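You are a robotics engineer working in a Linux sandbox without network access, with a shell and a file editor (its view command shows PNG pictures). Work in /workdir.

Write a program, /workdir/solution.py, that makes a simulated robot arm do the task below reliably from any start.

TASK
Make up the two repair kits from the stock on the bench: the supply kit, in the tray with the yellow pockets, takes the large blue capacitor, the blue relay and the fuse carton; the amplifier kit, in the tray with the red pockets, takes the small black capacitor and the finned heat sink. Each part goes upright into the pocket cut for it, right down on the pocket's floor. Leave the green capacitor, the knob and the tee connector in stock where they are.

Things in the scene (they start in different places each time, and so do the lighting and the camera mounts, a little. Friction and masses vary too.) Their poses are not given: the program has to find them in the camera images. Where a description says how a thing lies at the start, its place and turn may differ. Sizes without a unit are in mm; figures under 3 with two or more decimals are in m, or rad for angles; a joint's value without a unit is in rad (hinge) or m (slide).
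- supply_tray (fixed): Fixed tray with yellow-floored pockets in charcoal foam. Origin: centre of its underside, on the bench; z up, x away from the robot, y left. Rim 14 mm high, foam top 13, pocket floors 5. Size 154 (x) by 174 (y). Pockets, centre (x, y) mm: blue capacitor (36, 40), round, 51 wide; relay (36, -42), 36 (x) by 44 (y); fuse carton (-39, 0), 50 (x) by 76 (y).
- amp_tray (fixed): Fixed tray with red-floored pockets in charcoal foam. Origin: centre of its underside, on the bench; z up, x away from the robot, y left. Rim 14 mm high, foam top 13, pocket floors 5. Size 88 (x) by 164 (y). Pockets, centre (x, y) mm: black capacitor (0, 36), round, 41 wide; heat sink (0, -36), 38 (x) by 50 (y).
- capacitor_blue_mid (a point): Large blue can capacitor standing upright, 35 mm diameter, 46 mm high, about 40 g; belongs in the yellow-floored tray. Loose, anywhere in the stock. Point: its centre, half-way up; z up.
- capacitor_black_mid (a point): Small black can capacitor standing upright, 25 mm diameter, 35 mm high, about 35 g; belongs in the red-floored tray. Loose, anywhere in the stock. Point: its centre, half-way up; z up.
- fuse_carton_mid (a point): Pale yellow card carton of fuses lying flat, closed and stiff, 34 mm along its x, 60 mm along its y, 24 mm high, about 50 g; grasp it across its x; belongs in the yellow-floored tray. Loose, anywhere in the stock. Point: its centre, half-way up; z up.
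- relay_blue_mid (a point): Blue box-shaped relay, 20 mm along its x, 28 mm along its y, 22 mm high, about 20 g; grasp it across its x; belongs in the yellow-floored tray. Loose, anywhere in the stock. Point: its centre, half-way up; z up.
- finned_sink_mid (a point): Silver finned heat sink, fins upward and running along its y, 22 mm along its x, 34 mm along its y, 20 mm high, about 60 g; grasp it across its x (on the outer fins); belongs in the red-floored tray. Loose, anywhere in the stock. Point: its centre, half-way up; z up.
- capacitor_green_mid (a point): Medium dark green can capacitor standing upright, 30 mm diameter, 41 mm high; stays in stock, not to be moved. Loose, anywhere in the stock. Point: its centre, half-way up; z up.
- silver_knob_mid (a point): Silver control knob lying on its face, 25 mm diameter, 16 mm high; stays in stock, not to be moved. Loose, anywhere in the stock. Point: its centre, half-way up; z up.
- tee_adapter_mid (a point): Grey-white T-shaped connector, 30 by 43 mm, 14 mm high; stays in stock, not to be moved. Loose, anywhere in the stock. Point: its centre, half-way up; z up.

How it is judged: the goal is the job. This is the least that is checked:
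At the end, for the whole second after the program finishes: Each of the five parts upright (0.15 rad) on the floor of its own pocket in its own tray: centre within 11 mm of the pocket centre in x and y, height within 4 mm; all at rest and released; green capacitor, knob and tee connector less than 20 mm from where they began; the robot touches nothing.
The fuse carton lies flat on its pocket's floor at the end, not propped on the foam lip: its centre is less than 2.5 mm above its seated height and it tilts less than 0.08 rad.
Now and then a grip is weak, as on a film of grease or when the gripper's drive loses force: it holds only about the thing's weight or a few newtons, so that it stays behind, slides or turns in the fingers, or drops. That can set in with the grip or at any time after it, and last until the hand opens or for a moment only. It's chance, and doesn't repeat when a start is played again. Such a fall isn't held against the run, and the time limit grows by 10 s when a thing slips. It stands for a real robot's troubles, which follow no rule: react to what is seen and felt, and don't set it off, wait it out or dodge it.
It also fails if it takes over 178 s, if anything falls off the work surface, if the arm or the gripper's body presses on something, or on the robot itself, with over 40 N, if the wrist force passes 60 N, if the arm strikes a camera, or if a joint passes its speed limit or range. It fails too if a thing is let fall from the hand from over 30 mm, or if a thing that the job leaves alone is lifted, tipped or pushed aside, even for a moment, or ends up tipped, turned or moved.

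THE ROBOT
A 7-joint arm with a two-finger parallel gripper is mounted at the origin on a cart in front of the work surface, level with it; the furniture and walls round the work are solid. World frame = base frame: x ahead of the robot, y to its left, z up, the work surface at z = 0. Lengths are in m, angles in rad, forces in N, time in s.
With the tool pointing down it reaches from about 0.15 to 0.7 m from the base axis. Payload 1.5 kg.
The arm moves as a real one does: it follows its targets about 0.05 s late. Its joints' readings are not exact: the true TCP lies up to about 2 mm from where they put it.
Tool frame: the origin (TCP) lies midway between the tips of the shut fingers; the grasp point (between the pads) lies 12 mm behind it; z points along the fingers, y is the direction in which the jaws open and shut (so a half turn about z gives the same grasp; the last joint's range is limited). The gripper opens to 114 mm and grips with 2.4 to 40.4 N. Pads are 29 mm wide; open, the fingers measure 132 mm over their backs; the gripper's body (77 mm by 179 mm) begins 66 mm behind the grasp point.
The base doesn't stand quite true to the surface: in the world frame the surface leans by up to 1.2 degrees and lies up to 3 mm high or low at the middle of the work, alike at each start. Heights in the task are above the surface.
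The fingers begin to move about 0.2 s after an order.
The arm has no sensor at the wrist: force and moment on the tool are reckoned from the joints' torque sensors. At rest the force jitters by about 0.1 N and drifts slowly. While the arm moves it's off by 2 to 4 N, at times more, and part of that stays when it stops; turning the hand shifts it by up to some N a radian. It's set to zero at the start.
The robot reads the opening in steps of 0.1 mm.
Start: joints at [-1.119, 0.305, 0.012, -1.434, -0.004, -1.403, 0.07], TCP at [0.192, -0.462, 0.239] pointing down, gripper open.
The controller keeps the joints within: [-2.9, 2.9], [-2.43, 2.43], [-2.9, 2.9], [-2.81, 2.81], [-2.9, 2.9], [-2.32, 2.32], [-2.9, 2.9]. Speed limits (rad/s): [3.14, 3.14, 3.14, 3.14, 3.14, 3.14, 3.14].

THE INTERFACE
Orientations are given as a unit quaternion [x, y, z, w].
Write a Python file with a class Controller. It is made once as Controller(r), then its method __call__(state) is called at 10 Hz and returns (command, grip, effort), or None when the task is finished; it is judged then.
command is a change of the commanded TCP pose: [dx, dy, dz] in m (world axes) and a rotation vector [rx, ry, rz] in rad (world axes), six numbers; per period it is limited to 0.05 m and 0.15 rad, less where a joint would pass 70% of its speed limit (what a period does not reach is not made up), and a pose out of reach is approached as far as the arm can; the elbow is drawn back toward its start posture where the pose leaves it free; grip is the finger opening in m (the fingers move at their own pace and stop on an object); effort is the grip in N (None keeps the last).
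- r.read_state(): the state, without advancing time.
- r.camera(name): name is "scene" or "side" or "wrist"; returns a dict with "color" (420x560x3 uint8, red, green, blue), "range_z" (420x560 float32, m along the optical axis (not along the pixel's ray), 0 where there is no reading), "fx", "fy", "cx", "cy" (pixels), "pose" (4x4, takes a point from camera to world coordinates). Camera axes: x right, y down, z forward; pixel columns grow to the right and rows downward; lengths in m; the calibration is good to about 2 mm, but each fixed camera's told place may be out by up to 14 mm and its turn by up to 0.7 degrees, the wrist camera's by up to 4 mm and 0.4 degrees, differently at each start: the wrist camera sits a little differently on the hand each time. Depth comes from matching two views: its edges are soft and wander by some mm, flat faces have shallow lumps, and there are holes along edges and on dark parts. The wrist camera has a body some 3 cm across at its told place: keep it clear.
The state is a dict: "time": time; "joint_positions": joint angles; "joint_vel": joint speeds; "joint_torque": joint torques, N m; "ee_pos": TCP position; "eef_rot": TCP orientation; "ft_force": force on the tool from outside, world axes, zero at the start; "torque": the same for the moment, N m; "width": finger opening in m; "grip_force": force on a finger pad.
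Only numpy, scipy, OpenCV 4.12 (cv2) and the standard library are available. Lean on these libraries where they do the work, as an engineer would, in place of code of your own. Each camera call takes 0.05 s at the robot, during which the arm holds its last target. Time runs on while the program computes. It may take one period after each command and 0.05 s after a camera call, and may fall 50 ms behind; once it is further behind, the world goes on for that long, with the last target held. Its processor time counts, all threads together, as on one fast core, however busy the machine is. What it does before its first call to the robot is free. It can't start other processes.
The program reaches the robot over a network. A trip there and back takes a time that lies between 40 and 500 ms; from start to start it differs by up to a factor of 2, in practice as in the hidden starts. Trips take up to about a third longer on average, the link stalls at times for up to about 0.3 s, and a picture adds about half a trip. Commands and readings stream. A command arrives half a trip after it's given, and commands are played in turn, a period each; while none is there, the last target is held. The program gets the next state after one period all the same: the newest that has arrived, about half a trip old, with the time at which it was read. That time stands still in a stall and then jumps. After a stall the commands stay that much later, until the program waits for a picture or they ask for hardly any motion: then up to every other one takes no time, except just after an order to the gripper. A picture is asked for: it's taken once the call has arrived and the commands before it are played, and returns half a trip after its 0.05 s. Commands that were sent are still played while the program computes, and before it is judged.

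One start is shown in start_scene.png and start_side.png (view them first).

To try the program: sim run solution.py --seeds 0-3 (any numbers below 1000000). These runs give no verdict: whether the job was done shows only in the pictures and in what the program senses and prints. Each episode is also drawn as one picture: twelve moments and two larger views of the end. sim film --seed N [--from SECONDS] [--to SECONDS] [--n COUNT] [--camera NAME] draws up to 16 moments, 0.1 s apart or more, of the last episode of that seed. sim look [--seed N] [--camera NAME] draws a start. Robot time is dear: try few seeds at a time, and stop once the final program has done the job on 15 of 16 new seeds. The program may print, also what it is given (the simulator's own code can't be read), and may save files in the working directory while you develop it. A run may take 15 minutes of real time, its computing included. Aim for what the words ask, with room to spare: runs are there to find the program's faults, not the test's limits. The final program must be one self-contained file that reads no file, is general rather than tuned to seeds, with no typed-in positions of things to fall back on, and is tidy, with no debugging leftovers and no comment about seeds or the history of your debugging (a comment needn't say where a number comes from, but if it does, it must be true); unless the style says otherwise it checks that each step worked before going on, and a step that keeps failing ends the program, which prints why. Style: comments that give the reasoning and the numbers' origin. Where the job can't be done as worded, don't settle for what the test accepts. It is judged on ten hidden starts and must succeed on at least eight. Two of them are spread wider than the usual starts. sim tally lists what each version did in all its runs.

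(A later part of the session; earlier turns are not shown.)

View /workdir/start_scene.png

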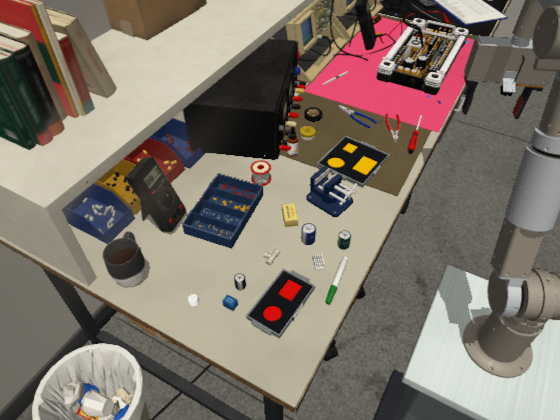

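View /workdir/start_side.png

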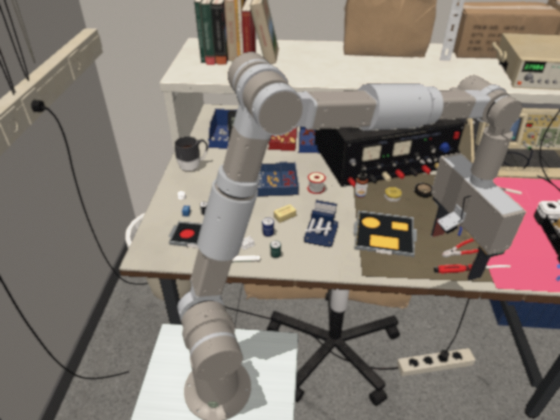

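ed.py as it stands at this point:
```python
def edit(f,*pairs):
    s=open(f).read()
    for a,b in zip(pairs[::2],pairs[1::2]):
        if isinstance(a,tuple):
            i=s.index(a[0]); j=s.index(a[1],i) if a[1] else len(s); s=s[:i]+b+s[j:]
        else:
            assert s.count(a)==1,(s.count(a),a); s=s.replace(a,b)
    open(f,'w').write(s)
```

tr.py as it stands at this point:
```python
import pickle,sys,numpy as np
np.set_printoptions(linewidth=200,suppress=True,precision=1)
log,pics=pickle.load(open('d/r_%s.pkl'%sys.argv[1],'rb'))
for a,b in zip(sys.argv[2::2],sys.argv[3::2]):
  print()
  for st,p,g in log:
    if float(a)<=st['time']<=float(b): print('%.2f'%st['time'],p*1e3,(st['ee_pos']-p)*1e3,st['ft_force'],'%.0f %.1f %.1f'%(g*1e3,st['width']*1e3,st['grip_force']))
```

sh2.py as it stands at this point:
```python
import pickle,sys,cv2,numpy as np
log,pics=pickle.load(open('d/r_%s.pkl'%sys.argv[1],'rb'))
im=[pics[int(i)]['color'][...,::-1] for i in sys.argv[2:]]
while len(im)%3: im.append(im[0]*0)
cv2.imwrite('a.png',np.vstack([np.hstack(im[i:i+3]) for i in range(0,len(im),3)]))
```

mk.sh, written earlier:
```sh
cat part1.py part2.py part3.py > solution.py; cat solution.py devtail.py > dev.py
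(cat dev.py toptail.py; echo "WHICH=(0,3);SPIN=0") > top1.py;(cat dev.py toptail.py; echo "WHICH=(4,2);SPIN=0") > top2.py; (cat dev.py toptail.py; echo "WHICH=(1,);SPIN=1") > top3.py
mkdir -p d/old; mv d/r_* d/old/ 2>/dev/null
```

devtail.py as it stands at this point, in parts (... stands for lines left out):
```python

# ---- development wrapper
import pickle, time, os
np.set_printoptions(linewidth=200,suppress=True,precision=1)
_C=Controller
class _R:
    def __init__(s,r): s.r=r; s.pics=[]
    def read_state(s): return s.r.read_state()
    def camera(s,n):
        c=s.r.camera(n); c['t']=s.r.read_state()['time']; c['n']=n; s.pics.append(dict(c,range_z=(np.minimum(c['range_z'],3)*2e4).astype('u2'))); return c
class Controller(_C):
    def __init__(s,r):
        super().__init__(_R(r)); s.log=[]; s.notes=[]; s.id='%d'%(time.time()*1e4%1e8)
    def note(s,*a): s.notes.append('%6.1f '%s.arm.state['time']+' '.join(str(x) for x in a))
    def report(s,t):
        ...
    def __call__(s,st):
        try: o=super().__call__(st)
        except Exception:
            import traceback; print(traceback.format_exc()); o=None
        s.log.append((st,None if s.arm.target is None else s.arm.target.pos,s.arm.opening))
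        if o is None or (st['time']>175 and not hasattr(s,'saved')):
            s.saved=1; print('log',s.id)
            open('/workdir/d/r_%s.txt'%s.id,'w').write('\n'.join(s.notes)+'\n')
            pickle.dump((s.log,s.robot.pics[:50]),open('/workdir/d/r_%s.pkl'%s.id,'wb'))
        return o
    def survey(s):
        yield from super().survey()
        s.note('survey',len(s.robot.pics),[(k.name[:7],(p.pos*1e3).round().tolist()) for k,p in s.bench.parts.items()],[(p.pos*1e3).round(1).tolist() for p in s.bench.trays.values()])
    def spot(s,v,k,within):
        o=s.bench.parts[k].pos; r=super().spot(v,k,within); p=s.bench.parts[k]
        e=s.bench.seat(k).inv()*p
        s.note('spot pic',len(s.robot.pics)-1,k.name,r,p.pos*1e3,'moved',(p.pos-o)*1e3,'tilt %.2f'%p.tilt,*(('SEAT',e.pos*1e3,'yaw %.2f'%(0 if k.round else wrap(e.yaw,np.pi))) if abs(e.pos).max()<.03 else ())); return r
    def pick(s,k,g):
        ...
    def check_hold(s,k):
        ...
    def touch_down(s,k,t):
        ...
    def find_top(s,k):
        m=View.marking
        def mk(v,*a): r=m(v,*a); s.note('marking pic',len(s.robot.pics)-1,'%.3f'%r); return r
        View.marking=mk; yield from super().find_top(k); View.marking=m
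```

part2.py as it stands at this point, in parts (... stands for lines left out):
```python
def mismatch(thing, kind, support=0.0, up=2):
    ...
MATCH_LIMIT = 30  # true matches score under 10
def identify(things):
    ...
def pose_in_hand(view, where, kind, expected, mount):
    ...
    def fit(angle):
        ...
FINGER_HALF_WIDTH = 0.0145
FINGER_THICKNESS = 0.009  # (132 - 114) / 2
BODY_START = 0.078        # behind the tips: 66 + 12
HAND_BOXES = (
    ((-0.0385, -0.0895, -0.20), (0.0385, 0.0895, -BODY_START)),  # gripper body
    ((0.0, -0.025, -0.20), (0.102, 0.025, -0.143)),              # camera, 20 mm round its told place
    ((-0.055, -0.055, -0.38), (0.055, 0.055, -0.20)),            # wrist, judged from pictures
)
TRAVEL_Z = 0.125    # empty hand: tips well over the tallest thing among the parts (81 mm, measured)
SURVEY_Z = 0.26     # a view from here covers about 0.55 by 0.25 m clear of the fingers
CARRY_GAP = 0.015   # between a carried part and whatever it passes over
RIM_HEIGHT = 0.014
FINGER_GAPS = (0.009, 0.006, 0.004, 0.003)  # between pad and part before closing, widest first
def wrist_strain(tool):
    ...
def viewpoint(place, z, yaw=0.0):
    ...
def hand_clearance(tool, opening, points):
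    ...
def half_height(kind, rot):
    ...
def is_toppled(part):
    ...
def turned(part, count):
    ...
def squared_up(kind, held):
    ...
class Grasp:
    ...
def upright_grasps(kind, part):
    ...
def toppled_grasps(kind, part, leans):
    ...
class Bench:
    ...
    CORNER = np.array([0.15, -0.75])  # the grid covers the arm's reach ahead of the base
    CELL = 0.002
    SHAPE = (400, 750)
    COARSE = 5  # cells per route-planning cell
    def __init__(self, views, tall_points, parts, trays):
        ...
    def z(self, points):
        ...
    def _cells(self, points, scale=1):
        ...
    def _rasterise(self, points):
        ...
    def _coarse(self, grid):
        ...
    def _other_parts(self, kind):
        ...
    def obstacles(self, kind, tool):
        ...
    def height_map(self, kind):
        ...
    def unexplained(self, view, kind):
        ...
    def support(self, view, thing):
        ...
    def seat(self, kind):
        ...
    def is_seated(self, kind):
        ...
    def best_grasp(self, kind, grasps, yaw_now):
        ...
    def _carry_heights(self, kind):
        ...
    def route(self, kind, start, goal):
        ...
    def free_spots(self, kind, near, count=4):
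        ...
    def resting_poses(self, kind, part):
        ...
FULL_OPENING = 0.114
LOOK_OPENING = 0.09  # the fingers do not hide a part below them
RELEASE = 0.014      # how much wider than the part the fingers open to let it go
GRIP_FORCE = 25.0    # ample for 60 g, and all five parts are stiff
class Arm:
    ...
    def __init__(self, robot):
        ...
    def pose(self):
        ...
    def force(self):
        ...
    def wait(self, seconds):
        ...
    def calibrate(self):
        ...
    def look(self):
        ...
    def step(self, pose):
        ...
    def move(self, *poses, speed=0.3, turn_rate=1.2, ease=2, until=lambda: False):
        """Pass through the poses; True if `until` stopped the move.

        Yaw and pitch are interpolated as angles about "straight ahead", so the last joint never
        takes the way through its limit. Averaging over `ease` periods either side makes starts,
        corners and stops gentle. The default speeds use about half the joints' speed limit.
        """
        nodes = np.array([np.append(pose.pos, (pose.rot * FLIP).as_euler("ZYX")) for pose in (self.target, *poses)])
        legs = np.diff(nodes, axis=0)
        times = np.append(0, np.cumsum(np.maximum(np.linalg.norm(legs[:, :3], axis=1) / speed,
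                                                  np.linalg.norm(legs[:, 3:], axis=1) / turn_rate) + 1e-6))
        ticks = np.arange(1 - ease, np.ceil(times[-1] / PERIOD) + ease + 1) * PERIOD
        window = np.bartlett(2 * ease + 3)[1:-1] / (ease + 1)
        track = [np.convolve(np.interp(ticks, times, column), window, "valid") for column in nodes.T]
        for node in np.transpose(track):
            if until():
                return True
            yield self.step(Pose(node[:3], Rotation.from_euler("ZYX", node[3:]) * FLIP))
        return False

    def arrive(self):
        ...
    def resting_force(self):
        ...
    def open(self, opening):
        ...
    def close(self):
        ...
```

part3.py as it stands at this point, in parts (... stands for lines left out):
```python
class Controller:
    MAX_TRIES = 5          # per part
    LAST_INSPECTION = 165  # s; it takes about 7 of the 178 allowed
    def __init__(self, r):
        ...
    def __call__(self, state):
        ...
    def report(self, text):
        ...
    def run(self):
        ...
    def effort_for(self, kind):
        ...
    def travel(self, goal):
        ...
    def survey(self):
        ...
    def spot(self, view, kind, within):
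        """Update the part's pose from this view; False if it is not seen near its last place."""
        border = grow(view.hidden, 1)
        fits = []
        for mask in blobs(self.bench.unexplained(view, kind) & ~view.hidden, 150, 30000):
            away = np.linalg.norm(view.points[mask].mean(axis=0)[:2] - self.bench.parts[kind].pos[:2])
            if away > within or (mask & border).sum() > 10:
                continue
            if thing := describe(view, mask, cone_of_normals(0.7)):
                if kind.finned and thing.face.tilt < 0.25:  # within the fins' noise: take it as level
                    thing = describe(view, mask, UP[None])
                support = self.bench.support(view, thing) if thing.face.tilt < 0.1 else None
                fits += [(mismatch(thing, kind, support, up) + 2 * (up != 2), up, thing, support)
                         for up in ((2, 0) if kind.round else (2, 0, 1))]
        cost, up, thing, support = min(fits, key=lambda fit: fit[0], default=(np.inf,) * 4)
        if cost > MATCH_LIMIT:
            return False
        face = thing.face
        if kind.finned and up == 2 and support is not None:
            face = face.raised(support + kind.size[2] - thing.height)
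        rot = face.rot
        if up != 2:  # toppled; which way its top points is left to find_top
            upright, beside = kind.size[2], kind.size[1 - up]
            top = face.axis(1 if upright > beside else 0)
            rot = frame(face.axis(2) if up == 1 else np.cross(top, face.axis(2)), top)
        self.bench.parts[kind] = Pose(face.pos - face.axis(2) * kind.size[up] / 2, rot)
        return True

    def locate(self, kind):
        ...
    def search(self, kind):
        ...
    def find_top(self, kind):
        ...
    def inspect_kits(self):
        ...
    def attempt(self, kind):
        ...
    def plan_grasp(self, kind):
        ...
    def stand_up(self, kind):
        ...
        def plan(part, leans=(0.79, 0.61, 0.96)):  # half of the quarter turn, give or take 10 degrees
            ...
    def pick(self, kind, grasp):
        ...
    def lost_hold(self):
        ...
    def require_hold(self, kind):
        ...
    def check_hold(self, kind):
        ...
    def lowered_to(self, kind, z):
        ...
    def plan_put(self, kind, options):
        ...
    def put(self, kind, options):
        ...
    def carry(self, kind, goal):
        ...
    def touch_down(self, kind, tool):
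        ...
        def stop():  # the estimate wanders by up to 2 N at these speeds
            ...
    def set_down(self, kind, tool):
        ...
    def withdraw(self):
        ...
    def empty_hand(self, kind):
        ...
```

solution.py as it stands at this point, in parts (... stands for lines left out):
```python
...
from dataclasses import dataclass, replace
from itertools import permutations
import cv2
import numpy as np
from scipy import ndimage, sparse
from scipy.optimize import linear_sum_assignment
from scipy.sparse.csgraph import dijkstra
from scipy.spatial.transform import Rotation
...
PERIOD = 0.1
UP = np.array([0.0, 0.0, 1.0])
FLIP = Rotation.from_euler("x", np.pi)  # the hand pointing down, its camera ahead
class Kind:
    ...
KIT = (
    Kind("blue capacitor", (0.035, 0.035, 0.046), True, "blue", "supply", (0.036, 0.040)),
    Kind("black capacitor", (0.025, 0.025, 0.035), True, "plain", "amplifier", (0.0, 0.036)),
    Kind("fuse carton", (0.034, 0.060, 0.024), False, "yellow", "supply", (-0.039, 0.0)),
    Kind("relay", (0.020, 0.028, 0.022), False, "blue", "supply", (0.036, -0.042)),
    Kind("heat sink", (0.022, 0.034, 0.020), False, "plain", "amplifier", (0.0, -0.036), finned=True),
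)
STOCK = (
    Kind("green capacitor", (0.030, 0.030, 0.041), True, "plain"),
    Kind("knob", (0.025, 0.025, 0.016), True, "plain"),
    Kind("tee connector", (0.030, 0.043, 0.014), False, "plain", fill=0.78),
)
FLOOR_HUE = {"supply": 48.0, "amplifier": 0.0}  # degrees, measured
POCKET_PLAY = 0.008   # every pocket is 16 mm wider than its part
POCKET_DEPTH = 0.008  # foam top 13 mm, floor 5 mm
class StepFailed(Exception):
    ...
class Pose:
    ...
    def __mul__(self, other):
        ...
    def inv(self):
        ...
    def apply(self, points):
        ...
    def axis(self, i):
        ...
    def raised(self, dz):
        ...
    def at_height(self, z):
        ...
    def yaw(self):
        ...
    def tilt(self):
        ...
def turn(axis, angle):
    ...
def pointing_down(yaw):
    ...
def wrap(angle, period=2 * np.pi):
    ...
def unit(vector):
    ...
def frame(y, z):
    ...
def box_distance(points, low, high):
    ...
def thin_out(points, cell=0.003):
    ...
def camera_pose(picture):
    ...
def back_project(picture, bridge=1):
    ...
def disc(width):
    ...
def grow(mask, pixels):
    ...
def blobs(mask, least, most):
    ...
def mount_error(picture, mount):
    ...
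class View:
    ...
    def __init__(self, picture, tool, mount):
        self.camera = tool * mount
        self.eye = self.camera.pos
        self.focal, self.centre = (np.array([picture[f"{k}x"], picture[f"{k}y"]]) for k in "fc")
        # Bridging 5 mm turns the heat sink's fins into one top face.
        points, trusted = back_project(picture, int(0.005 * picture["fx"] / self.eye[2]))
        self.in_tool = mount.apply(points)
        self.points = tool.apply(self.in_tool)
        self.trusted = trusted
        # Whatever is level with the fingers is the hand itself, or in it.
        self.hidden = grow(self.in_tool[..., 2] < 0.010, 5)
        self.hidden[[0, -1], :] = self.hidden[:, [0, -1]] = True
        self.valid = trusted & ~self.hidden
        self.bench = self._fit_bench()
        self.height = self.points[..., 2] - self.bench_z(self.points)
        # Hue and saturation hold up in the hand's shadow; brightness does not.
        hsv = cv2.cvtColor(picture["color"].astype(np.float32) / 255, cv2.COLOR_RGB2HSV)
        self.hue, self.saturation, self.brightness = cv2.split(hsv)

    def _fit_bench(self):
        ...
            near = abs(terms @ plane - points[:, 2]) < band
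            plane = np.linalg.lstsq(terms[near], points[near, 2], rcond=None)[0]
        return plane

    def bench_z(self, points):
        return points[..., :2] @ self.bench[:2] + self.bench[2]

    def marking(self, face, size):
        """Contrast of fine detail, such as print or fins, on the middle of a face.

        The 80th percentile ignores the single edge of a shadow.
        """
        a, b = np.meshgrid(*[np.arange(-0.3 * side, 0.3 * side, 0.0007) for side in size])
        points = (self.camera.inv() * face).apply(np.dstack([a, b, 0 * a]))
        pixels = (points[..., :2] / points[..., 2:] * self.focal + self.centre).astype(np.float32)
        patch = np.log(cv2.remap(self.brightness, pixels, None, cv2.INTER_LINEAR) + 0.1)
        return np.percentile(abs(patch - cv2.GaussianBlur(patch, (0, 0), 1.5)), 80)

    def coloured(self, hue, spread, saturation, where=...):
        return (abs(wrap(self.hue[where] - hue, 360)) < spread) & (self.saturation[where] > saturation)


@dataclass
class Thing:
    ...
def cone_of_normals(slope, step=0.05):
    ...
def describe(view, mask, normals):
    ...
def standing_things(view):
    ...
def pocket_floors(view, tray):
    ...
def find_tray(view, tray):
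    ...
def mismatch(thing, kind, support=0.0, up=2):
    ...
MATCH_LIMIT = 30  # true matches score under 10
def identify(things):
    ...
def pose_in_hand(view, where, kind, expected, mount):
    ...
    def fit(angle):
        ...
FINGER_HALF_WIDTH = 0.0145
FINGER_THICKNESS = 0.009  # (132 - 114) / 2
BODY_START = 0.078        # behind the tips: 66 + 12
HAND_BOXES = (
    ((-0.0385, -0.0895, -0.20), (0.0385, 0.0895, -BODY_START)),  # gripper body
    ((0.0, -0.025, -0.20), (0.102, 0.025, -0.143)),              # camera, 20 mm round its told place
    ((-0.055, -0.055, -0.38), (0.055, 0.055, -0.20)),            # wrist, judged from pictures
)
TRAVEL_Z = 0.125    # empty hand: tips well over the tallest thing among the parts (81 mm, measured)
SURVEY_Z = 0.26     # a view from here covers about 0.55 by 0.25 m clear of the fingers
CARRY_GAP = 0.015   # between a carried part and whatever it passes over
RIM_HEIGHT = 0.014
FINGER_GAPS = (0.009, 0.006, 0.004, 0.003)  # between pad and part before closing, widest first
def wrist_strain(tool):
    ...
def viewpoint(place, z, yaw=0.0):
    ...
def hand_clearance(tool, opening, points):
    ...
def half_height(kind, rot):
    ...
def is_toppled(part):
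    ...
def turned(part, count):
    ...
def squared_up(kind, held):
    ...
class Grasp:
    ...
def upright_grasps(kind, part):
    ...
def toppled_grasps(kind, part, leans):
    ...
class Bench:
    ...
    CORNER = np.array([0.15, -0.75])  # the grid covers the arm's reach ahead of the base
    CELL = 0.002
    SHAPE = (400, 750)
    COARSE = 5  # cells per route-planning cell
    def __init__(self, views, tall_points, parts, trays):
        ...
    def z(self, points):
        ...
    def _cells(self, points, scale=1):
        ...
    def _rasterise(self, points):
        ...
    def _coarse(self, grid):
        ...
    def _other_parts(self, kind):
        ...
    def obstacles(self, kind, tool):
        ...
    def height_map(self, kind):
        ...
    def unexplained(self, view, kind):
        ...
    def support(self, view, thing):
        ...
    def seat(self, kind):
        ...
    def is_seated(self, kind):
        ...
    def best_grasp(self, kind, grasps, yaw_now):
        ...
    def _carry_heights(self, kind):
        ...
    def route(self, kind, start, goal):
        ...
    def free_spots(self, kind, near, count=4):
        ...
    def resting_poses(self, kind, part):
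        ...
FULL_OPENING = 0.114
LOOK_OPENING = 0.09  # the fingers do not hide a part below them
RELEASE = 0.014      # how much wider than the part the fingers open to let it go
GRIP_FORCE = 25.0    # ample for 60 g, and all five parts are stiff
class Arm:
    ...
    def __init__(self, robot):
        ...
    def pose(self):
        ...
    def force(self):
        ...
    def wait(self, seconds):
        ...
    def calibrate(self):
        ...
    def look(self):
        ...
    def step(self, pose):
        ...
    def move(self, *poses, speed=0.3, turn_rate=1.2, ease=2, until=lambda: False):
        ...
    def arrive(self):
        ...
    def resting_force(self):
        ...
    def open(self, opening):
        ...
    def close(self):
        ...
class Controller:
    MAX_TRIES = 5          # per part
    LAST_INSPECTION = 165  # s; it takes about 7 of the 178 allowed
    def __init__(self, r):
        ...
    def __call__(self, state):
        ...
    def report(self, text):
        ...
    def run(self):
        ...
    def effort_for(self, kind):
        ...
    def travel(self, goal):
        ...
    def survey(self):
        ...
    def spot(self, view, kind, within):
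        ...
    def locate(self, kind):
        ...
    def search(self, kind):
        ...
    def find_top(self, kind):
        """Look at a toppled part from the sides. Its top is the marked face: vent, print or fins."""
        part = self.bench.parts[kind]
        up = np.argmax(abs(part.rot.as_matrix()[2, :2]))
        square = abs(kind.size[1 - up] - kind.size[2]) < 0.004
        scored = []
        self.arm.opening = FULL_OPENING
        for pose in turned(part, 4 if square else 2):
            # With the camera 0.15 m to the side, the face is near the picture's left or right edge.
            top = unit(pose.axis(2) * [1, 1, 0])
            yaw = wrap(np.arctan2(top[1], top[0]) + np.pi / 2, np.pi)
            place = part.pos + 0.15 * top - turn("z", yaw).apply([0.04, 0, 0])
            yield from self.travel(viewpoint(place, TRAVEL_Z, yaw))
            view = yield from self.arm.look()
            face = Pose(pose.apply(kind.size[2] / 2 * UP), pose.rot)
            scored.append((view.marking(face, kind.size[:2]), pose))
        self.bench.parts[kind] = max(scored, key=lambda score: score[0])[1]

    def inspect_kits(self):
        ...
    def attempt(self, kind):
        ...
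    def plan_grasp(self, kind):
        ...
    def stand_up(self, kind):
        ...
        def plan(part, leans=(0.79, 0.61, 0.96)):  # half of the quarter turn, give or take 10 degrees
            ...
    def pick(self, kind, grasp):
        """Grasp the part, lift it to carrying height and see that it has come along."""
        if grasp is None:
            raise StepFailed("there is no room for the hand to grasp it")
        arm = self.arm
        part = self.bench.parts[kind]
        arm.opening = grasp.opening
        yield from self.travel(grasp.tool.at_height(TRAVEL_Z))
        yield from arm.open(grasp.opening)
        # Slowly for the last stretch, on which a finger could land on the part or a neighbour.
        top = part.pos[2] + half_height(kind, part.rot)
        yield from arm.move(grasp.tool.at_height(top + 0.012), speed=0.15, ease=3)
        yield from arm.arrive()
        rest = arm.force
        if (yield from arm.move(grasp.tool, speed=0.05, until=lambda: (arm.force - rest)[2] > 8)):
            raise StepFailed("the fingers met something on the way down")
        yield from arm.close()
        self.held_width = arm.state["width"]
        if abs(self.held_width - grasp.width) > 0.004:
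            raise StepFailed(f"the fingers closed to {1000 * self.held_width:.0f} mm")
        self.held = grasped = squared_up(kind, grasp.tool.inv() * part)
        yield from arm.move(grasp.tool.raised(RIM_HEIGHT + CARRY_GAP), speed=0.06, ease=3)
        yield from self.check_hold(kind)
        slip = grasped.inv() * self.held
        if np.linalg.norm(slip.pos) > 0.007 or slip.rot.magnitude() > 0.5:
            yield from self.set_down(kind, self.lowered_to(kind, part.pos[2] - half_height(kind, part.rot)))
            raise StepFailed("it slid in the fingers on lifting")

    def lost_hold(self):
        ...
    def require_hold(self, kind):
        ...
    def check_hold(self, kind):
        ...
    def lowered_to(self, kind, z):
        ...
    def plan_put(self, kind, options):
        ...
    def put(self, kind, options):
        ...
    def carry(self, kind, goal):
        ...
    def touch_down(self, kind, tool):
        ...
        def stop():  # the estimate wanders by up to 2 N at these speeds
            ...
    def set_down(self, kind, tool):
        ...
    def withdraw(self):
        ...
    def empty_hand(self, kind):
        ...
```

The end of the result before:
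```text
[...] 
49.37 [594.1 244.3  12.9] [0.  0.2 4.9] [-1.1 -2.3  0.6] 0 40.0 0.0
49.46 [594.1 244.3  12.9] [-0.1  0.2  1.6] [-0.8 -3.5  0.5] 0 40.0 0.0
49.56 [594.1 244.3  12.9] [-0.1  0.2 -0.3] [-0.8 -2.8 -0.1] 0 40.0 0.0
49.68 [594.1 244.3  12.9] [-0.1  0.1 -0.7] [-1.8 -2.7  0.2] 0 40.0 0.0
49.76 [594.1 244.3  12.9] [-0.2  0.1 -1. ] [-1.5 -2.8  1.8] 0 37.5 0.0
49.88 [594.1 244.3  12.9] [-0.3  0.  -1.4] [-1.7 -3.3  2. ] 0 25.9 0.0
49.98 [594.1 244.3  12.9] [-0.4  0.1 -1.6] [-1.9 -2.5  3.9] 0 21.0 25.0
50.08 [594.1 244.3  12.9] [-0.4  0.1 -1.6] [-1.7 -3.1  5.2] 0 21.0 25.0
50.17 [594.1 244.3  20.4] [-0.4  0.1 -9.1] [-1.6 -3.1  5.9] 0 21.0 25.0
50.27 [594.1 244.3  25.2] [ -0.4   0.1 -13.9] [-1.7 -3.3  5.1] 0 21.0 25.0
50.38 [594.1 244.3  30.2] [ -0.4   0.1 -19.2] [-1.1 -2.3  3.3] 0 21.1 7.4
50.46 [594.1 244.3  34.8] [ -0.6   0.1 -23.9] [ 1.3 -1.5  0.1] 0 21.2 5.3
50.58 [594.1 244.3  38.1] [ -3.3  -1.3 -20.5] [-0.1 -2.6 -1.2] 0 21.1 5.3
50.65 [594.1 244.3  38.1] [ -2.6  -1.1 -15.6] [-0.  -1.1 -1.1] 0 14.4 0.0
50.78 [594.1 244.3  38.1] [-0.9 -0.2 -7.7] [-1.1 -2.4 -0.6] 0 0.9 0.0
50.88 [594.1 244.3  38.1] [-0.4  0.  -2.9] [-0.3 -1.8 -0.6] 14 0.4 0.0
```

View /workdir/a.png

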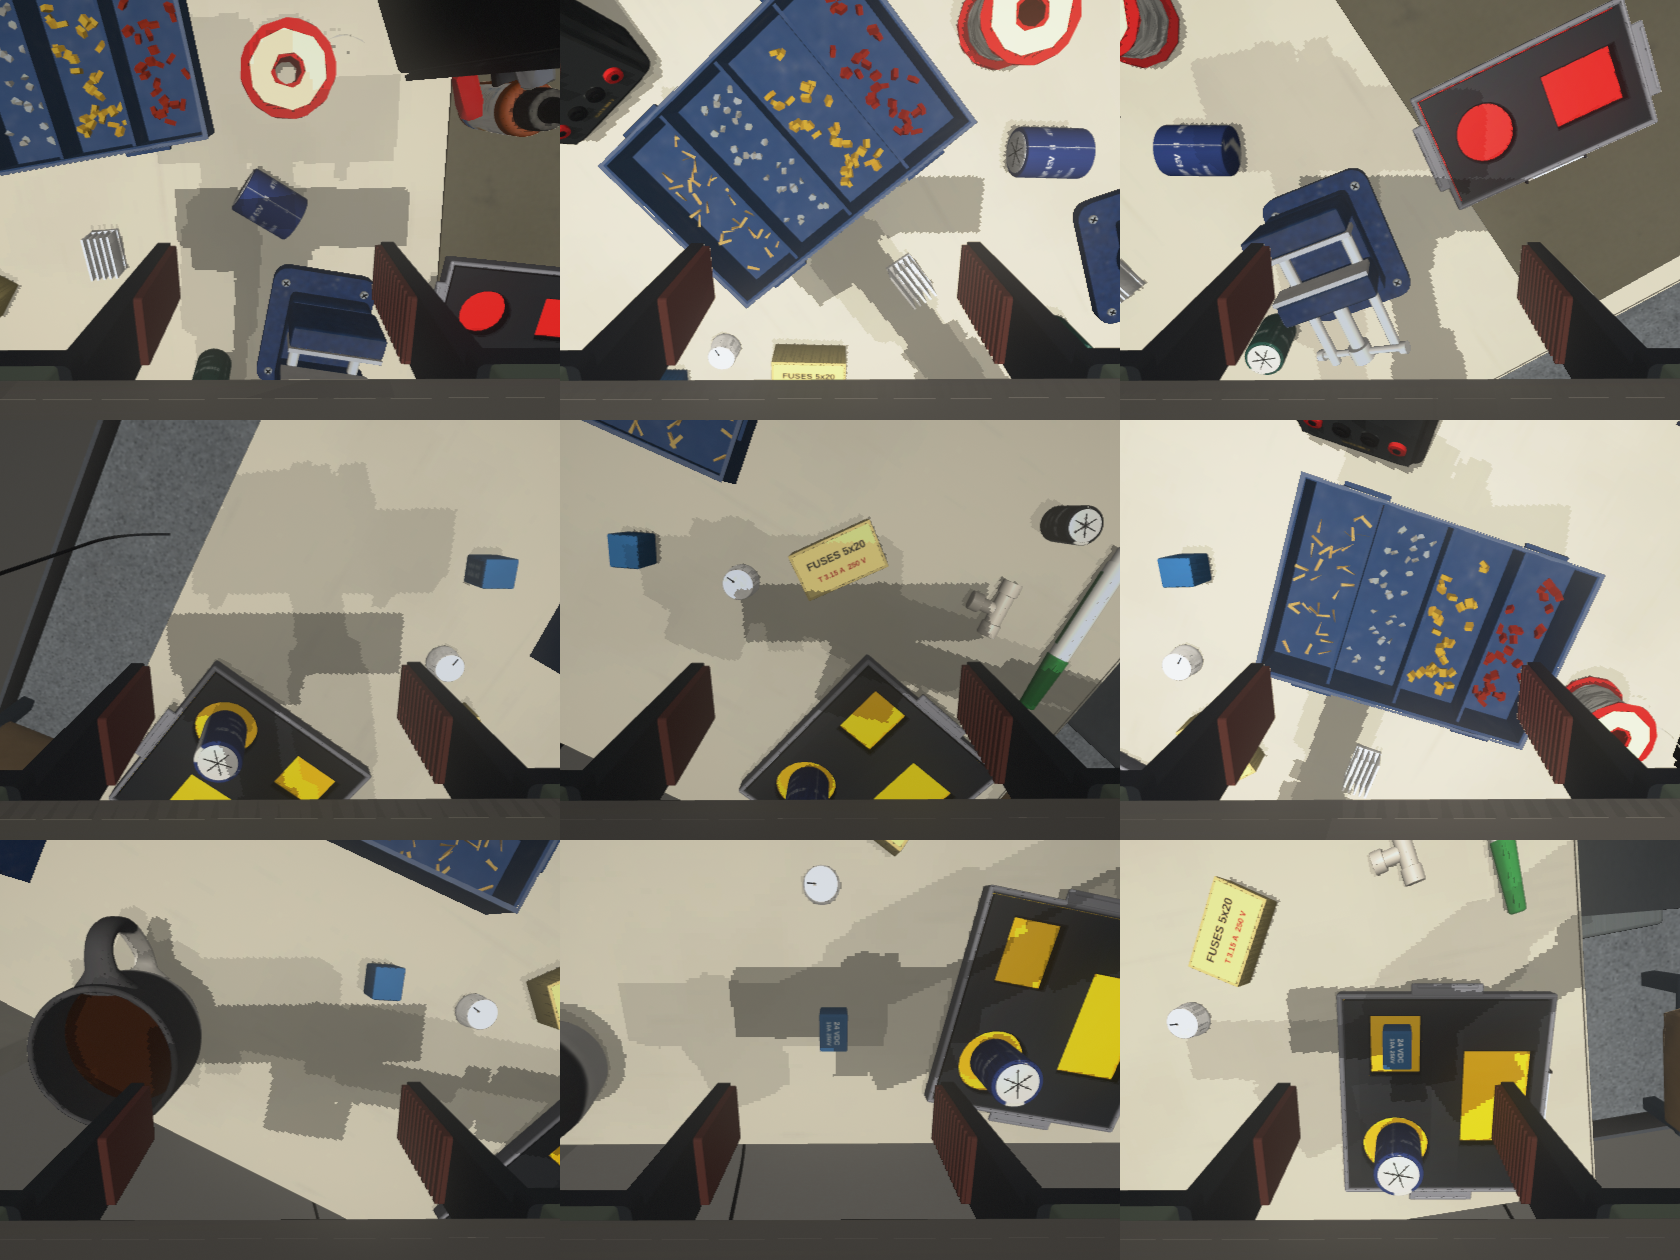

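```bash
cd /workdir; python3 - <<'E'
from ed import edit
edit('part1.py',
('    def marking(self','    def coloured'),
'''    def top_likeness(self, kind, face):
        """How much the middle of a face looks like the top of this kind of part.

        A can's lid is bright metal. The other tops carry print or fins, so their fine contrast
        is taken; its 80th percentile ignores the single edge of a shadow.
        """
        a, b = np.meshgrid(*[np.arange(-0.27 * side, 0.27 * side, 0.0007) for side in kind.size[:2]])
        points = (self.camera.inv() * face).apply(np.dstack([a, b, 0 * a]))
        pixels = (points[..., :2] / points[..., 2:] * self.focal + self.centre).astype(np.float32)
        patch = cv2.remap(self.whiteness, pixels, None, cv2.INTER_LINEAR)
        if kind.round:
            return np.median(patch)
        return np.percentile(abs(patch - cv2.GaussianBlur(patch, (0, 0), 1.5)), 80) / (patch.mean() + 0.1)

''',
'''        self.hue, self.saturation, self.brightness = cv2.split(hsv)
''','''        self.hue, self.saturation, brightness = cv2.split(hsv)
        self.whiteness = brightness * (1 - self.saturation)
''')
edit('part3.py',"view.marking(face, kind.size[:2])","view.top_likeness(kind, face)",
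'''        if np.linalg.norm(slip.pos) > 0.007 or slip.rot.magnitude() > 0.5:
''','''        weak = arm.state["grip_force"] < 0.8 * GRIP_FORCE  # a sound grip reads within 2 %
        if weak or np.linalg.norm(slip.pos) > 0.007 or slip.rot.magnitude() > 0.5:
''','"it slid in the fingers on lifting"','"the grip is weak" if weak else "it slid in the fingers on lifting"')
s=open('devtail.py').read().replace('View.marking','View.top_likeness'); open('devtail.py','w').write(s)
E
cat part1.py part2.py part3.py > solution.py
cat > t2.py <<'E'
from solution import *
import pickle,glob
def load(f):
    log,pics=pickle.load(open(f,'rb'))
    for c in pics:
        if c['range_z'].dtype!=np.float32: c['range_z']=c['range_z'].astype('f4')/2e4
    st=[l[0] for l in log if l[0]['time']<=pics[0]['t']][-1]
    M=Pose(st['ee_pos'],Rotation.from_quat(st['eef_rot'])).inv()*camera_pose(pics[0])
    M2=Pose(M.pos-mount_error(pics[0],M),M.rot)
    return log,pics,M,lambda i:View(pics[i],camera_pose(pics[i])*M.inv(),M2)
if __name__=='__main__':
  for f in sorted(glob.glob('d/r_*.pkl')+glob.glob('d/old/r_7955388*.pkl')):
    log,pics,M,V=load(f);k=KIT[3];o=[];print(f,M.pos*1e3)
    for i in range(8,len(pics)):
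        v=V(i)
        for th in standing_things(v):
            if th.colours['blue']>.45 and th.height<.032 and th.size[0]>.016 and th.size[1]<.03: o.append('%d:%.0f:%.3f'%(i,th.height*1e3,v.top_likeness(k,th.face)));break
    print(*o)
    if '8490' in f:
        th=[t for t in standing_things(V(23)) if t.colours['blue']>.45 and t.height<.032][0]
        for i in range(24,28):
            v=V(i);c=th.face.pos-.014*UP;d=max([s*th.face.axis(j) for s in(1,-1) for j in(0,1)],key=lambda d:d@(v.eye-c))
            print(i,v.top_likeness(k,Pose(c+.011*d,frame(UP,d))))
        for i in (12,13):
            v=V(i);c=np.array([.6029,-.1752,.0173]);d=np.array([np.cos(.99),np.sin(.99),0]);d*=np.sign(d@(v.eye-c));print(i,v.top_likeness(KIT[0],Pose(c+.023*d,frame(UP,d))))
E
python3 t2.py; python3 tr.py 86013437 2.5 2.6 14.5 16
```

```text
d/old/r_79553887.pkl [  81.61106802    1.72719307 -163.69994885]
8:23:0.141 11:25:0.251 14:24:0.237 15:25:0.203 22:24:0.359 23:25:0.249 29:25:0.195
d/old/r_79553888.pkl [  81.6192289     1.66846158 -163.68943785]
8:23:0.244 11:28:0.287 12:28:0.235 13:28:0.272 16:28:0.182
d/r_84900483.pkl [  81.60931493    1.70699211 -163.68605037]
20:23:0.192 23:28:0.007 24:28:0.004 25:28:0.010 26:28:0.005 27:28:0.004 30:23:0.147 33:28:0.213
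24 0.04138441
25 0.0181868
26 0.014277468
27 0.0048588896
12 0.37224263
13 0.12623128
d/r_86013437.pkl [  81.61289717    1.69883943 -163.69339671]


2.54 [ 410.  -379.   256.6] [-105.3  -38.7   -5.7] [ 1.3  0.5 -0.9] 114 114.0 0.0

14.56 [569.1 268.6  65.9] [-0.3  6.2 48.8] [0.8 0.5 0.5] 52 52.0 0.0
14.66 [569.1 268.7  53.5] [ 0.3  4.7 47.7] [ 0.5 -0.7  0.2] 52 52.0 0.0
14.76 [569.1 268.7  43.7] [ 1.1  2.7 45.6] [ 0.9 -2.   2.8] 52 52.0 0.0
14.85 [569.1 268.7  37.6] [ 1.   0.9 38. ] [ 0.5 -0.5  2.2] 52 52.0 0.0
14.95 [569.1 268.7  37.6] [ 1.1 -0.8 23.5] [ 0.  -0.1  1.9] 52 52.0 0.0
15.04 [569.1 268.7  37.6] [ 0.9 -1.4 12.5] [ 0.4 -1.5  0.9] 52 52.0 0.0
15.16 [569.1 268.7  37.6] [ 0.1 -0.4  2.3] [ 1.3  0.5 -0.9] 52 52.0 0.0
15.26 [569.1 268.7  37.6] [-0.5  0.2 -1.3] [ 0.2 -0.1  0.3] 52 52.0 0.0
15.26 [569.1 268.7  37.6] [-0.5  0.2 -1.3] [ 0.2 -0.1  0.3] 52 52.0 0.0
15.45 [569.1 268.7  37.6] [-1.3  0.  -0.8] [ 1.1 -1.1 -0.3] 52 52.0 0.0
15.57 [569.1 268.7  37.6] [-1.1 -0.  -0.8] [ 1.3 -1.3 -0.6] 52 52.0 0.0
15.63 [569.1 268.7  37.6] [-0.8 -0.  -0.6] [ 0.6 -1.  -0.2] 52 52.0 0.0
15.75 [569.1 268.7  32.1] [-0.4 -0.1  5.1] [ 0.3 -1.4  0.4] 52 52.0 0.0
15.83 [569.1 268.7  27.6] [-0.2 -0.3  9.6] [ 0.6 -0.3  0.3] 52 52.0 0.0
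15.96 [569.1 268.7  22.8] [ 0.1 -0.5 14.4] [ 0.  -0.5  0.2] 52 52.0 0.0
```

```bash
cd /workdir; python3 - <<'E'
from ed import edit
edit('part2.py',"np.arange(1 - ease, np.ceil(times[-1] / PERIOD) + ease + 1)","np.arange(1 - 2 * ease, np.ceil(times[-1] / PERIOD) + 2 * ease + 1)")
edit('part3.py',
'''                fits += [(mismatch(thing, kind, support, up) + 2 * (up != 2), up, thing, support)
                         for up in ((2, 0) if kind.round else (2, 0, 1))]
''','''                # Upright is likeliest, unless a box shows a blank face (measured: 0.01, tops over 0.1).
                blank = not kind.round and view.top_likeness(kind, thing.face) < 0.025
                doubt = {2: 0, 0: 4} if kind.round else {2: 10 * blank, 0: 4, 1: 4}
                fits += [(mismatch(thing, kind, support, up) + doubt[up], up, thing, support) for up in doubt]
''')
edit('devtail.py',"'tilt %.2f'%p.tilt,","'tilt %.2f mark %.2f'%(p.tilt,v.top_likeness(k,Pose(p.apply(k.size[2]/2*UP),p.rot))),'cost %.1f'%min(COST,default=-1),",
"o=s.bench.parts[k].pos; r=","COST.clear(); o=s.bench.parts[k].pos; r=",
"_C=Controller\n",'''_C=Controller
COST=[]; _mm=mismatch; _id=identify; ID=[]
def mismatch(*a): c=_mm(*a); COST.append(c); return c
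def identify(t): f=_id(t); ID[:]=[round(float(_mm(x,k)),1) for k,x in f.items()]; return f
''',"s.note('survey',","s.note('survey',ID,",
"print('log',s.id)","print('log',s.id,ID)")
E
sh mk.sh; sim run dev.py --seeds 6-11; grep -hE "grasp|touch|SEAT" d/r_*.txt | awk '/grasp/||/touch/' | cut -c8- | paste - - ; grep -h spot d/r_*.txt | grep sink
```

```text
seed 6: ran (127.45 s, 1.77 s of it while the program computed)
  peaks (forces smoothed over 0.04 s; joint_speed as a share of its limit): {'wrist_N': 14.44, 'joint_speed': 0.52}
  printed:
      67.8 s  black capacitor: the grip is weak
     125.9 s  both kits are complete
    log 87478783 [0.3, 0.2, 0.9, 1.4, 0.7, 0.4, 1.5, 1.9]
seed 7: ran (109.06 s, 1.79 s of it while the program computed)
  peaks (forces smoothed over 0.04 s; joint_speed as a share of its limit): {'wrist_N': 14.52, 'joint_speed': 0.42}
  printed:
     107.5 s  both kits are complete
    log 87480532 [0.0, 0.5, 1.2, 0.4, 0.8, 0.6, 1.3]
seed 8: ran (125.79 s, 1.6 s of it while the program computed)
  peaks (forces smoothed over 0.04 s; joint_speed as a share of its limit): {'wrist_N': 16.82, 'joint_speed': 0.46}
  printed:
      78.5 s  fuse carton: it slipped out of the fingers
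     124.2 s  both kits are complete
    log 87481470 [0.3, 0.3, 0.6, 0.5, 0.8, 0.3, 1.2, 17.2]
seed 9: ran (108.3 s, 1.88 s of it while the program computed)
  peaks (forces smoothed over 0.04 s; joint_speed as a share of its limit): {'wrist_N': 12.66, 'joint_speed': 0.5}
  printed:
     106.8 s  both kits are complete
    log 87479133 [0.9, 0.6, 1.5, 1.3, 0.8, 0.1, 0.8, 2.3]
seed 10: ran (107.25 s, 1.9 s of it while the program computed)
  peaks (forces smoothed over 0.04 s; joint_speed as a share of its limit): {'wrist_N': 13.09, 'joint_speed': 0.47}
  printed:
     105.8 s  both kits are complete
    log 88806099 [1.6, 0.1, 1.6, 1.1, 0.9, 0.5, 0.8, 2.5]
seed 11: ran (113.22 s, 1.88 s of it while the program computed)
  peaks (forces smoothed over 0.04 s; joint_speed as a share of its limit): {'wrist_N': 14.86, 'joint_speed': 0.44}
  printed:
      20.1 s  relay: it slipped out of the fingers
     111.8 s  both kits are complete
    log 88934756 [0.3, 0.3, 1.0, 1.2, 2.0, 0.9, 0.5, 0.2]
seed 6 drawn, picture: /workdir/pics/film_23_6.png
seed 7 drawn, picture: /workdir/pics/film_23_7.png
seed 8 drawn, picture: /workdir/pics/film_23_8.png
seed 9 drawn, picture: /workdir/pics/film_23_9.png
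seed 10 drawn, picture: /workdir/pics/film_23_10.png
seed 11 drawn, picture: /workdir/pics/film_23_11.png
6 run
grasp blue capacitor yaw -0.84 lean 0.00 open 53 room 9.0 pen 0.0	touch blue capacitor -0.7 F 8.4
grasp heat sink yaw -0.71 lean 0.00 open 40 room 8.5 pen 0.0	touch heat sink -0.4 F 7.2
grasp black capacitor yaw -1.41 lean 0.00 open 43 room 8.2 pen 0.0	touch black capacitor -4.3 F 1.0
grasp black capacitor yaw -1.41 lean 0.00 open 43 room 9.0 pen 0.0	touch black capacitor -0.2 F 7.3
grasp fuse carton yaw -1.75 lean 0.00 open 52 room 9.0 pen 0.0	touch fuse carton -0.4 F 8.4
grasp relay yaw -1.13 lean 0.00 open 38 room 9.0 pen 0.0	touch relay -0.1 F 6.5
grasp blue capacitor yaw 0.13 lean 0.00 open 53 room 9.0 pen 0.0	touch blue capacitor -0.7 F 9.2
grasp fuse carton yaw -1.23 lean 0.00 open 52 room 9.0 pen 0.0	touch fuse carton -0.4 F 6.5
grasp heat sink yaw -0.52 lean 0.00 open 40 room 9.0 pen 0.0	touch heat sink -0.8 F 5.9
grasp black capacitor yaw -0.71 lean 0.00 open 43 room 9.0 pen 0.0	touch black capacitor -2.6 F 6.2
grasp relay yaw 0.24 lean 0.00 open 38 room 9.0 pen 0.0	touch relay 0.1 F 7.7
grasp heat sink yaw 0.60 lean 0.00 open 40 room 8.2 pen 1.3	touch heat sink -1.8 F 1.8
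grasp fuse carton yaw -0.39 lean 0.00 open 52 room 9.0 pen 0.0	touch fuse carton -0.0 F 8.2
grasp relay yaw -1.20 lean 0.00 open 38 room 9.0 pen 0.0	touch relay 0.3 F 5.3
grasp blue capacitor yaw -1.41 lean 0.00 open 53 room 9.0 pen 0.0	touch blue capacitor -0.3 F 5.1
grasp black capacitor yaw 0.92 lean 0.00 open 43 room 8.3 pen 0.0	touch black capacitor -1.5 F 7.3
grasp relay yaw 0.55 lean 0.00 open 38 room 9.0 pen 0.0	touch relay 0.7 F 10.7
grasp blue capacitor yaw 1.57 lean 0.00 open 53 room 9.0 pen 0.0	touch blue capacitor 0.1 F 6.2
grasp black capacitor yaw 1.02 lean 0.00 open 43 room 9.0 pen 0.0	touch black capacitor 0.2 F 8.1
grasp fuse carton yaw 0.84 lean 0.00 open 52 room 9.0 pen 0.0	grasp fuse carton yaw 0.84 lean 0.00 open 52 room 9.0 pen 0.0
touch fuse carton 0.4 F 9.5	grasp heat sink yaw 1.78 lean 0.00 open 40 room 9.0 pen 0.0
touch heat sink 0.1 F 7.4	grasp relay yaw -1.05 lean 0.00 open 38 room 9.0 pen 0.0
touch relay 0.4 F 7.3	grasp fuse carton yaw 0.18 lean 0.00 open 52 room 9.0 pen 0.0
touch fuse carton 0.3 F 6.6	grasp black capacitor yaw 2.20 lean 0.00 open 43 room 8.9 pen 0.0
touch black capacitor 0.1 F 5.8	grasp blue capacitor yaw 0.13 lean 0.00 open 53 room 9.0 pen 0.0
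touch blue capacitor -0.2 F 6.7	grasp heat sink yaw 0.94 lean 0.00 open 40 room 9.0 pen 0.0
touch heat sink 0.2 F 6.9	grasp relay yaw -0.21 lean 0.00 open 38 room 9.0 pen 0.0
grasp relay yaw -0.16 lean 0.00 open 38 room 9.0 pen 0.0	touch relay 0.7 F 9.3
grasp black capacitor yaw 1.20 lean 0.00 open 43 room 9.0 pen 0.0	touch black capacitor 0.1 F 7.3
grasp heat sink yaw -0.24 lean 0.00 open 40 room 9.0 pen 1.5	touch heat sink -2.1 F 6.2
grasp blue capacitor yaw -0.99 lean 0.00 open 53 room 9.0 pen 0.0	touch blue capacitor 0.1 F 6.1
grasp fuse carton yaw 0.63 lean 0.00 open 52 room 9.0 pen 0.0	touch fuse carton 0.5 F 9.3
  34.0 spot pic 12 heat sink True [476.5  71.2   9.8] moved [0.5 2.5 0.4] tilt 0.00 mark 0.09 cost 0.2
  52.0 spot pic 15 heat sink True [ 509.5 -412.4   13.6] moved [0.1 1.5 0.4] tilt 0.00 mark 0.04 cost 0.5 SEAT [0.3 1.3 0. ] yaw -0.00
 125.9 spot pic 31 heat sink True [ 507.4 -415.2   13.6] moved [-2.  -2.8  0. ] tilt 0.00 mark 0.18 cost 0.4 SEAT [-1.5 -1.6  0. ] yaw -0.00
  51.0 spot pic 16 heat sink True [515.2  80.9  10.6] moved [-1.7  2.1 -0.6] tilt 0.00 mark 0.10 cost 0.1
  65.2 spot pic 19 heat sink True [574.  165.1  17.1] moved [-0.3  0.4  0.8] tilt 0.00 mark 0.03 cost 0.6 SEAT [-0.2  0.6  0. ] yaw 0.03
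 106.8 spot pic 29 heat sink True [574.3 162.6  17.1] moved [ 0.2 -2.5  0. ] tilt 0.00 mark 0.23 cost 0.7 SEAT [-0.4 -1.9  0. ] yaw 0.00
  14.5 spot pic 8 heat sink True [484.7 -37.8   9.8] moved [ 1.1 -1.6  0.4] tilt 0.00 mark 0.06 cost 0.1
  29.0 spot pic 11 heat sink True [426.4 190.7  16.8] moved [-0.1 -0.7  1.8] tilt 0.00 mark 0.03 cost 1.9 SEAT [ 0.1 -0.3  0. ] yaw 0.01
 104.4 spot pic 28 heat sink True [424.1 191.9  16.8] moved [-2.3  1.2 -0. ] tilt 0.00 mark 0.11 cost 0.4 SEAT [-2.   1.2 -0. ] yaw -0.01
 100.6 spot pic 26 heat sink True [497.2  22.3   9.6] moved [ 4.   1.8 -0.3] tilt 0.00 mark 0.05 cost 0.5
 118.4 spot pic 29 heat sink True [ 528.1 -460.6   13. ] moved [ 0.3 -0.9 -0.1] tilt 0.00 mark 0.04 cost 0.0 SEAT [ 0.2 -0.9  0. ] yaw -0.02
 121.0 spot pic 30 heat sink True [ 526.3 -459.3   13. ] moved [-1.8  1.3 -0. ] tilt 0.00 mark 0.11 cost 1.0 SEAT [-1.6  0.3 -0. ] yaw 0.01
  83.1 spot pic 24 heat sink True [675.1 122.6  11.6] moved [-0.1 -3.2 -0.2] tilt 0.00 mark 0.11 cost 0.2
 100.5 spot pic 27 heat sink True [ 479.3 -439.3   12.8] moved [ 0.1  0.7 -0.2] tilt 0.00 mark 0.05 cost 0.2 SEAT [0.3 0.6 0. ] yaw 0.01
 102.7 spot pic 28 heat sink True [ 478.  -440.9   12.8] moved [-1.2 -1.6 -0. ] tilt 0.00 mark 0.06 cost 1.2 SEAT [-1.1 -0.8  0. ] yaw 0.01
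  57.6 spot pic 18 heat sink True [523.2 -44.8   9.4] moved [ 1.5  1.9 -0.2] tilt 0.00 mark 0.13 cost 0.4
  73.7 spot pic 21 heat sink True [ 471.8 -410.5   12.9] moved [-0.9  0.9  2.1] tilt 0.00 mark 0.04 cost 0.2 SEAT [-0.8  0.6  0. ] yaw 0.01
 111.8 spot pic 31 heat sink True [ 470.5 -413.8   12.9] moved [-1.3 -3.3  0. ] tilt 0.00 mark 0.16 cost 0.7 SEAT [-1.6 -2.8  0. ] yaw 0.01
```

```bash
cd /workdir; head -1 d/r_87480532.txt; grep -B3 -A3 slipped d/r_*.txt | cut -c16-; python3 tr.py 87481470 76 78.6; python3 sh2.py 87480532 2 3 4 5 6 7 19 29 30
```

View /workdir/pics/film_23_8.png

```text
  12.7 survey [0.0, 0.5, 1.2, 0.4, 0.8, 0.6, 1.3] 8 [('blue ca', [452.0, 45.0, 23.0]), ('black c', [678.0, 193.0, 20.0]), ('fuse ca', [544.0, 255.0, 14.0]), ('relay', [570.0, -75.0, 13.0]), ('heat si', [484.0, -36.0, 9.0]), ('knob', [553.0, 41.0, 8.0]), ('tee con', [424.0, -79.0, 7.0])] [[483.9, -375.0, 3.8], [421.0, 226.6, 6.8]]
t-  69.6 ## black capacitor: seated
t-  72.2 spot pic 20 fuse carton True [558.9 -40.6  12.7] moved [ 2.9  1.1 -0.6] tilt 0.00 mark 0.07 cost 0.7
t-  72.2 grasp fuse carton yaw 0.84 lean 0.00 open 52 room 9.0 pen 0.0
t:  78.5 ## fuse carton: it slipped out of the fingers
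t-  82.5 spot pic 22 fuse carton True [558.5 -40.4  12.6] moved [-0.3  0.   0.6] tilt 0.00 mark 0.08 cost 0.9
t-  82.5 grasp fuse carton yaw 0.84 lean 0.00 open 52 room 9.0 pen 0.0
t-  88.7 hold pic 23 fuse carton [-0.1  0.  -1.7] d [-0.1  0.  -0.7] ang 0.00 w 33.8 F 25.0

t-  12.5 survey [0.3, 0.3, 1.0, 1.2, 2.0, 0.9, 0.5, 0.2] 8 [('blue ca', [553.0, 9.0, 23.0]), ('black c', [480.0, 17.0, 17.0]), ('fuse ca', [679.0, 162.0, 12.0]), ('relay', [446.0, -26.0, 10.0]), ('heat si', [522.0, -47.0, 10.0]), ('green c', [645.0, 223.0, 21.0]), ('knob', [587.0, -117.0, 8.0]), ('tee con', [516.0, -125.0, 4.0])] [[478.3, -375.7, 2.9], [450.5, 203.5, 5.4]]
t-  14.2 spot pic 8 relay True [445.9 -26.6  10.7] moved [ 0.3 -0.2  0.3] tilt 0.00 mark 0.21 cost 0.5
t-  14.2 grasp relay yaw -0.21 lean 0.00 open 38 room 9.0 pen 0.0
t:  20.1 ## relay: it slipped out of the fingers
t-  23.6 spot pic 10 relay True [445.  -27.9  10.7] moved [-0.8 -1.4 -0.3] tilt 0.00 mark 0.24 cost 0.6
t-  23.6 grasp relay yaw -0.16 lean 0.00 open 38 room 9.0 pen 0.0
t-  29.3 hold pic 11 relay [ 1.3  0.  -0.6] d [ 1.3  0.  -0.6] ang 0.00 w 19.8 F 25.0

76.00 [558.9 -40.6  11.7] [-0.   0.2 -0.3] [ 5.5  4.  -0.1] 0 52.0 0.0
76.09 [558.9 -40.6  11.7] [-0.3  0.2 -0.4] [5.1 4.4 0.4] 0 52.0 0.0
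76.22 [558.9 -40.6  11.7] [-0.6  0.2 -0.6] [4.7 2.9 0.4] 0 52.0 0.0
76.30 [558.9 -40.6  11.7] [-0.9  0.2 -0.7] [4.5 3.1 0.3] 0 48.1 0.0
76.42 [558.9 -40.6  11.7] [-1.2  0.2 -0.9] [ 4.9  2.9 -0.8] 0 36.1 0.0
76.51 [558.9 -40.6  11.7] [-1.2  0.1 -0.9] [5.2 3.4 0.4] 0 33.8 25.0
76.60 [558.9 -40.6  11.7] [-1.2  0.2 -0.9] [ 5.3  3.7 -0.1] 0 33.8 25.0
76.69 [558.9 -40.6  12. ] [-1.2  0.2 -1.3] [ 5.1  4.  -0.2] 0 34.0 3.4
76.81 [558.9 -40.6  13.2] [-1.2  0.2 -2.3] [ 5.   3.9 -0.4] 0 34.0 1.8
76.91 [558.9 -40.6  15.4] [-1.1  0.2 -4.4] [ 5.1  3.4 -0.5] 0 34.0 1.8
77.02 [558.9 -40.6  19.2] [-1.1  0.3 -8. ] [ 5.   3.6 -0.5] 0 34.0 1.8
77.12 [558.9 -40.6  24. ] [ -1.    0.3 -12.7] [ 4.6  3.9 -0.5] 0 34.0 1.8
77.22 [558.9 -40.6  29.1] [ -1.    0.3 -17.5] [4.5 4.3 0.2] 0 34.0 1.8
77.32 [558.9 -40.6  33.8] [ -1.    0.2 -21.6] [ 5.   3.  -0.9] 0 34.0 1.8
77.41 [558.9 -40.6  37.3] [ -1.    0.2 -24.2] [ 4.9  2.8 -1.6] 0 34.0 1.8
77.52 [558.9 -40.6  39.3] [ -1.    0.3 -21.7] [ 4.5  3.  -1.5] 0 34.0 1.8
77.61 [558.9 -40.6  40.3] [ -0.8   0.2 -17.2] [ 5.7  2.3 -2.2] 0 33.3 0.6
77.72 [558.9 -40.6  40.7] [  0.3   0.  -10.9] [ 4.9  3.7 -0.4] 0 9.5 0.0
77.80 [558.9 -40.6  40.7] [ 1.   0.1 -6.7] [4.3 2.2 0.4] 0 1.6 0.0
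77.88 [558.9 -40.6  40.7] [ 0.5  0.1 -3.7] [ 6.6  2.7 -1. ] 0 0.4 0.0
78.02 [558.9 -40.6  40.7] [ 0.3  0.1 -1.1] [ 5.6  3.2 -0.4] 14 0.4 0.0
Traceback (most recent call last):
  File "/workdir/sh2.py", line 3, in <module>
    im=[pics[int(i)]['color'][...,::-1] for i in sys.argv[2:]]
        ~~~~^^^^^^^^
IndexError: list index out of range
```

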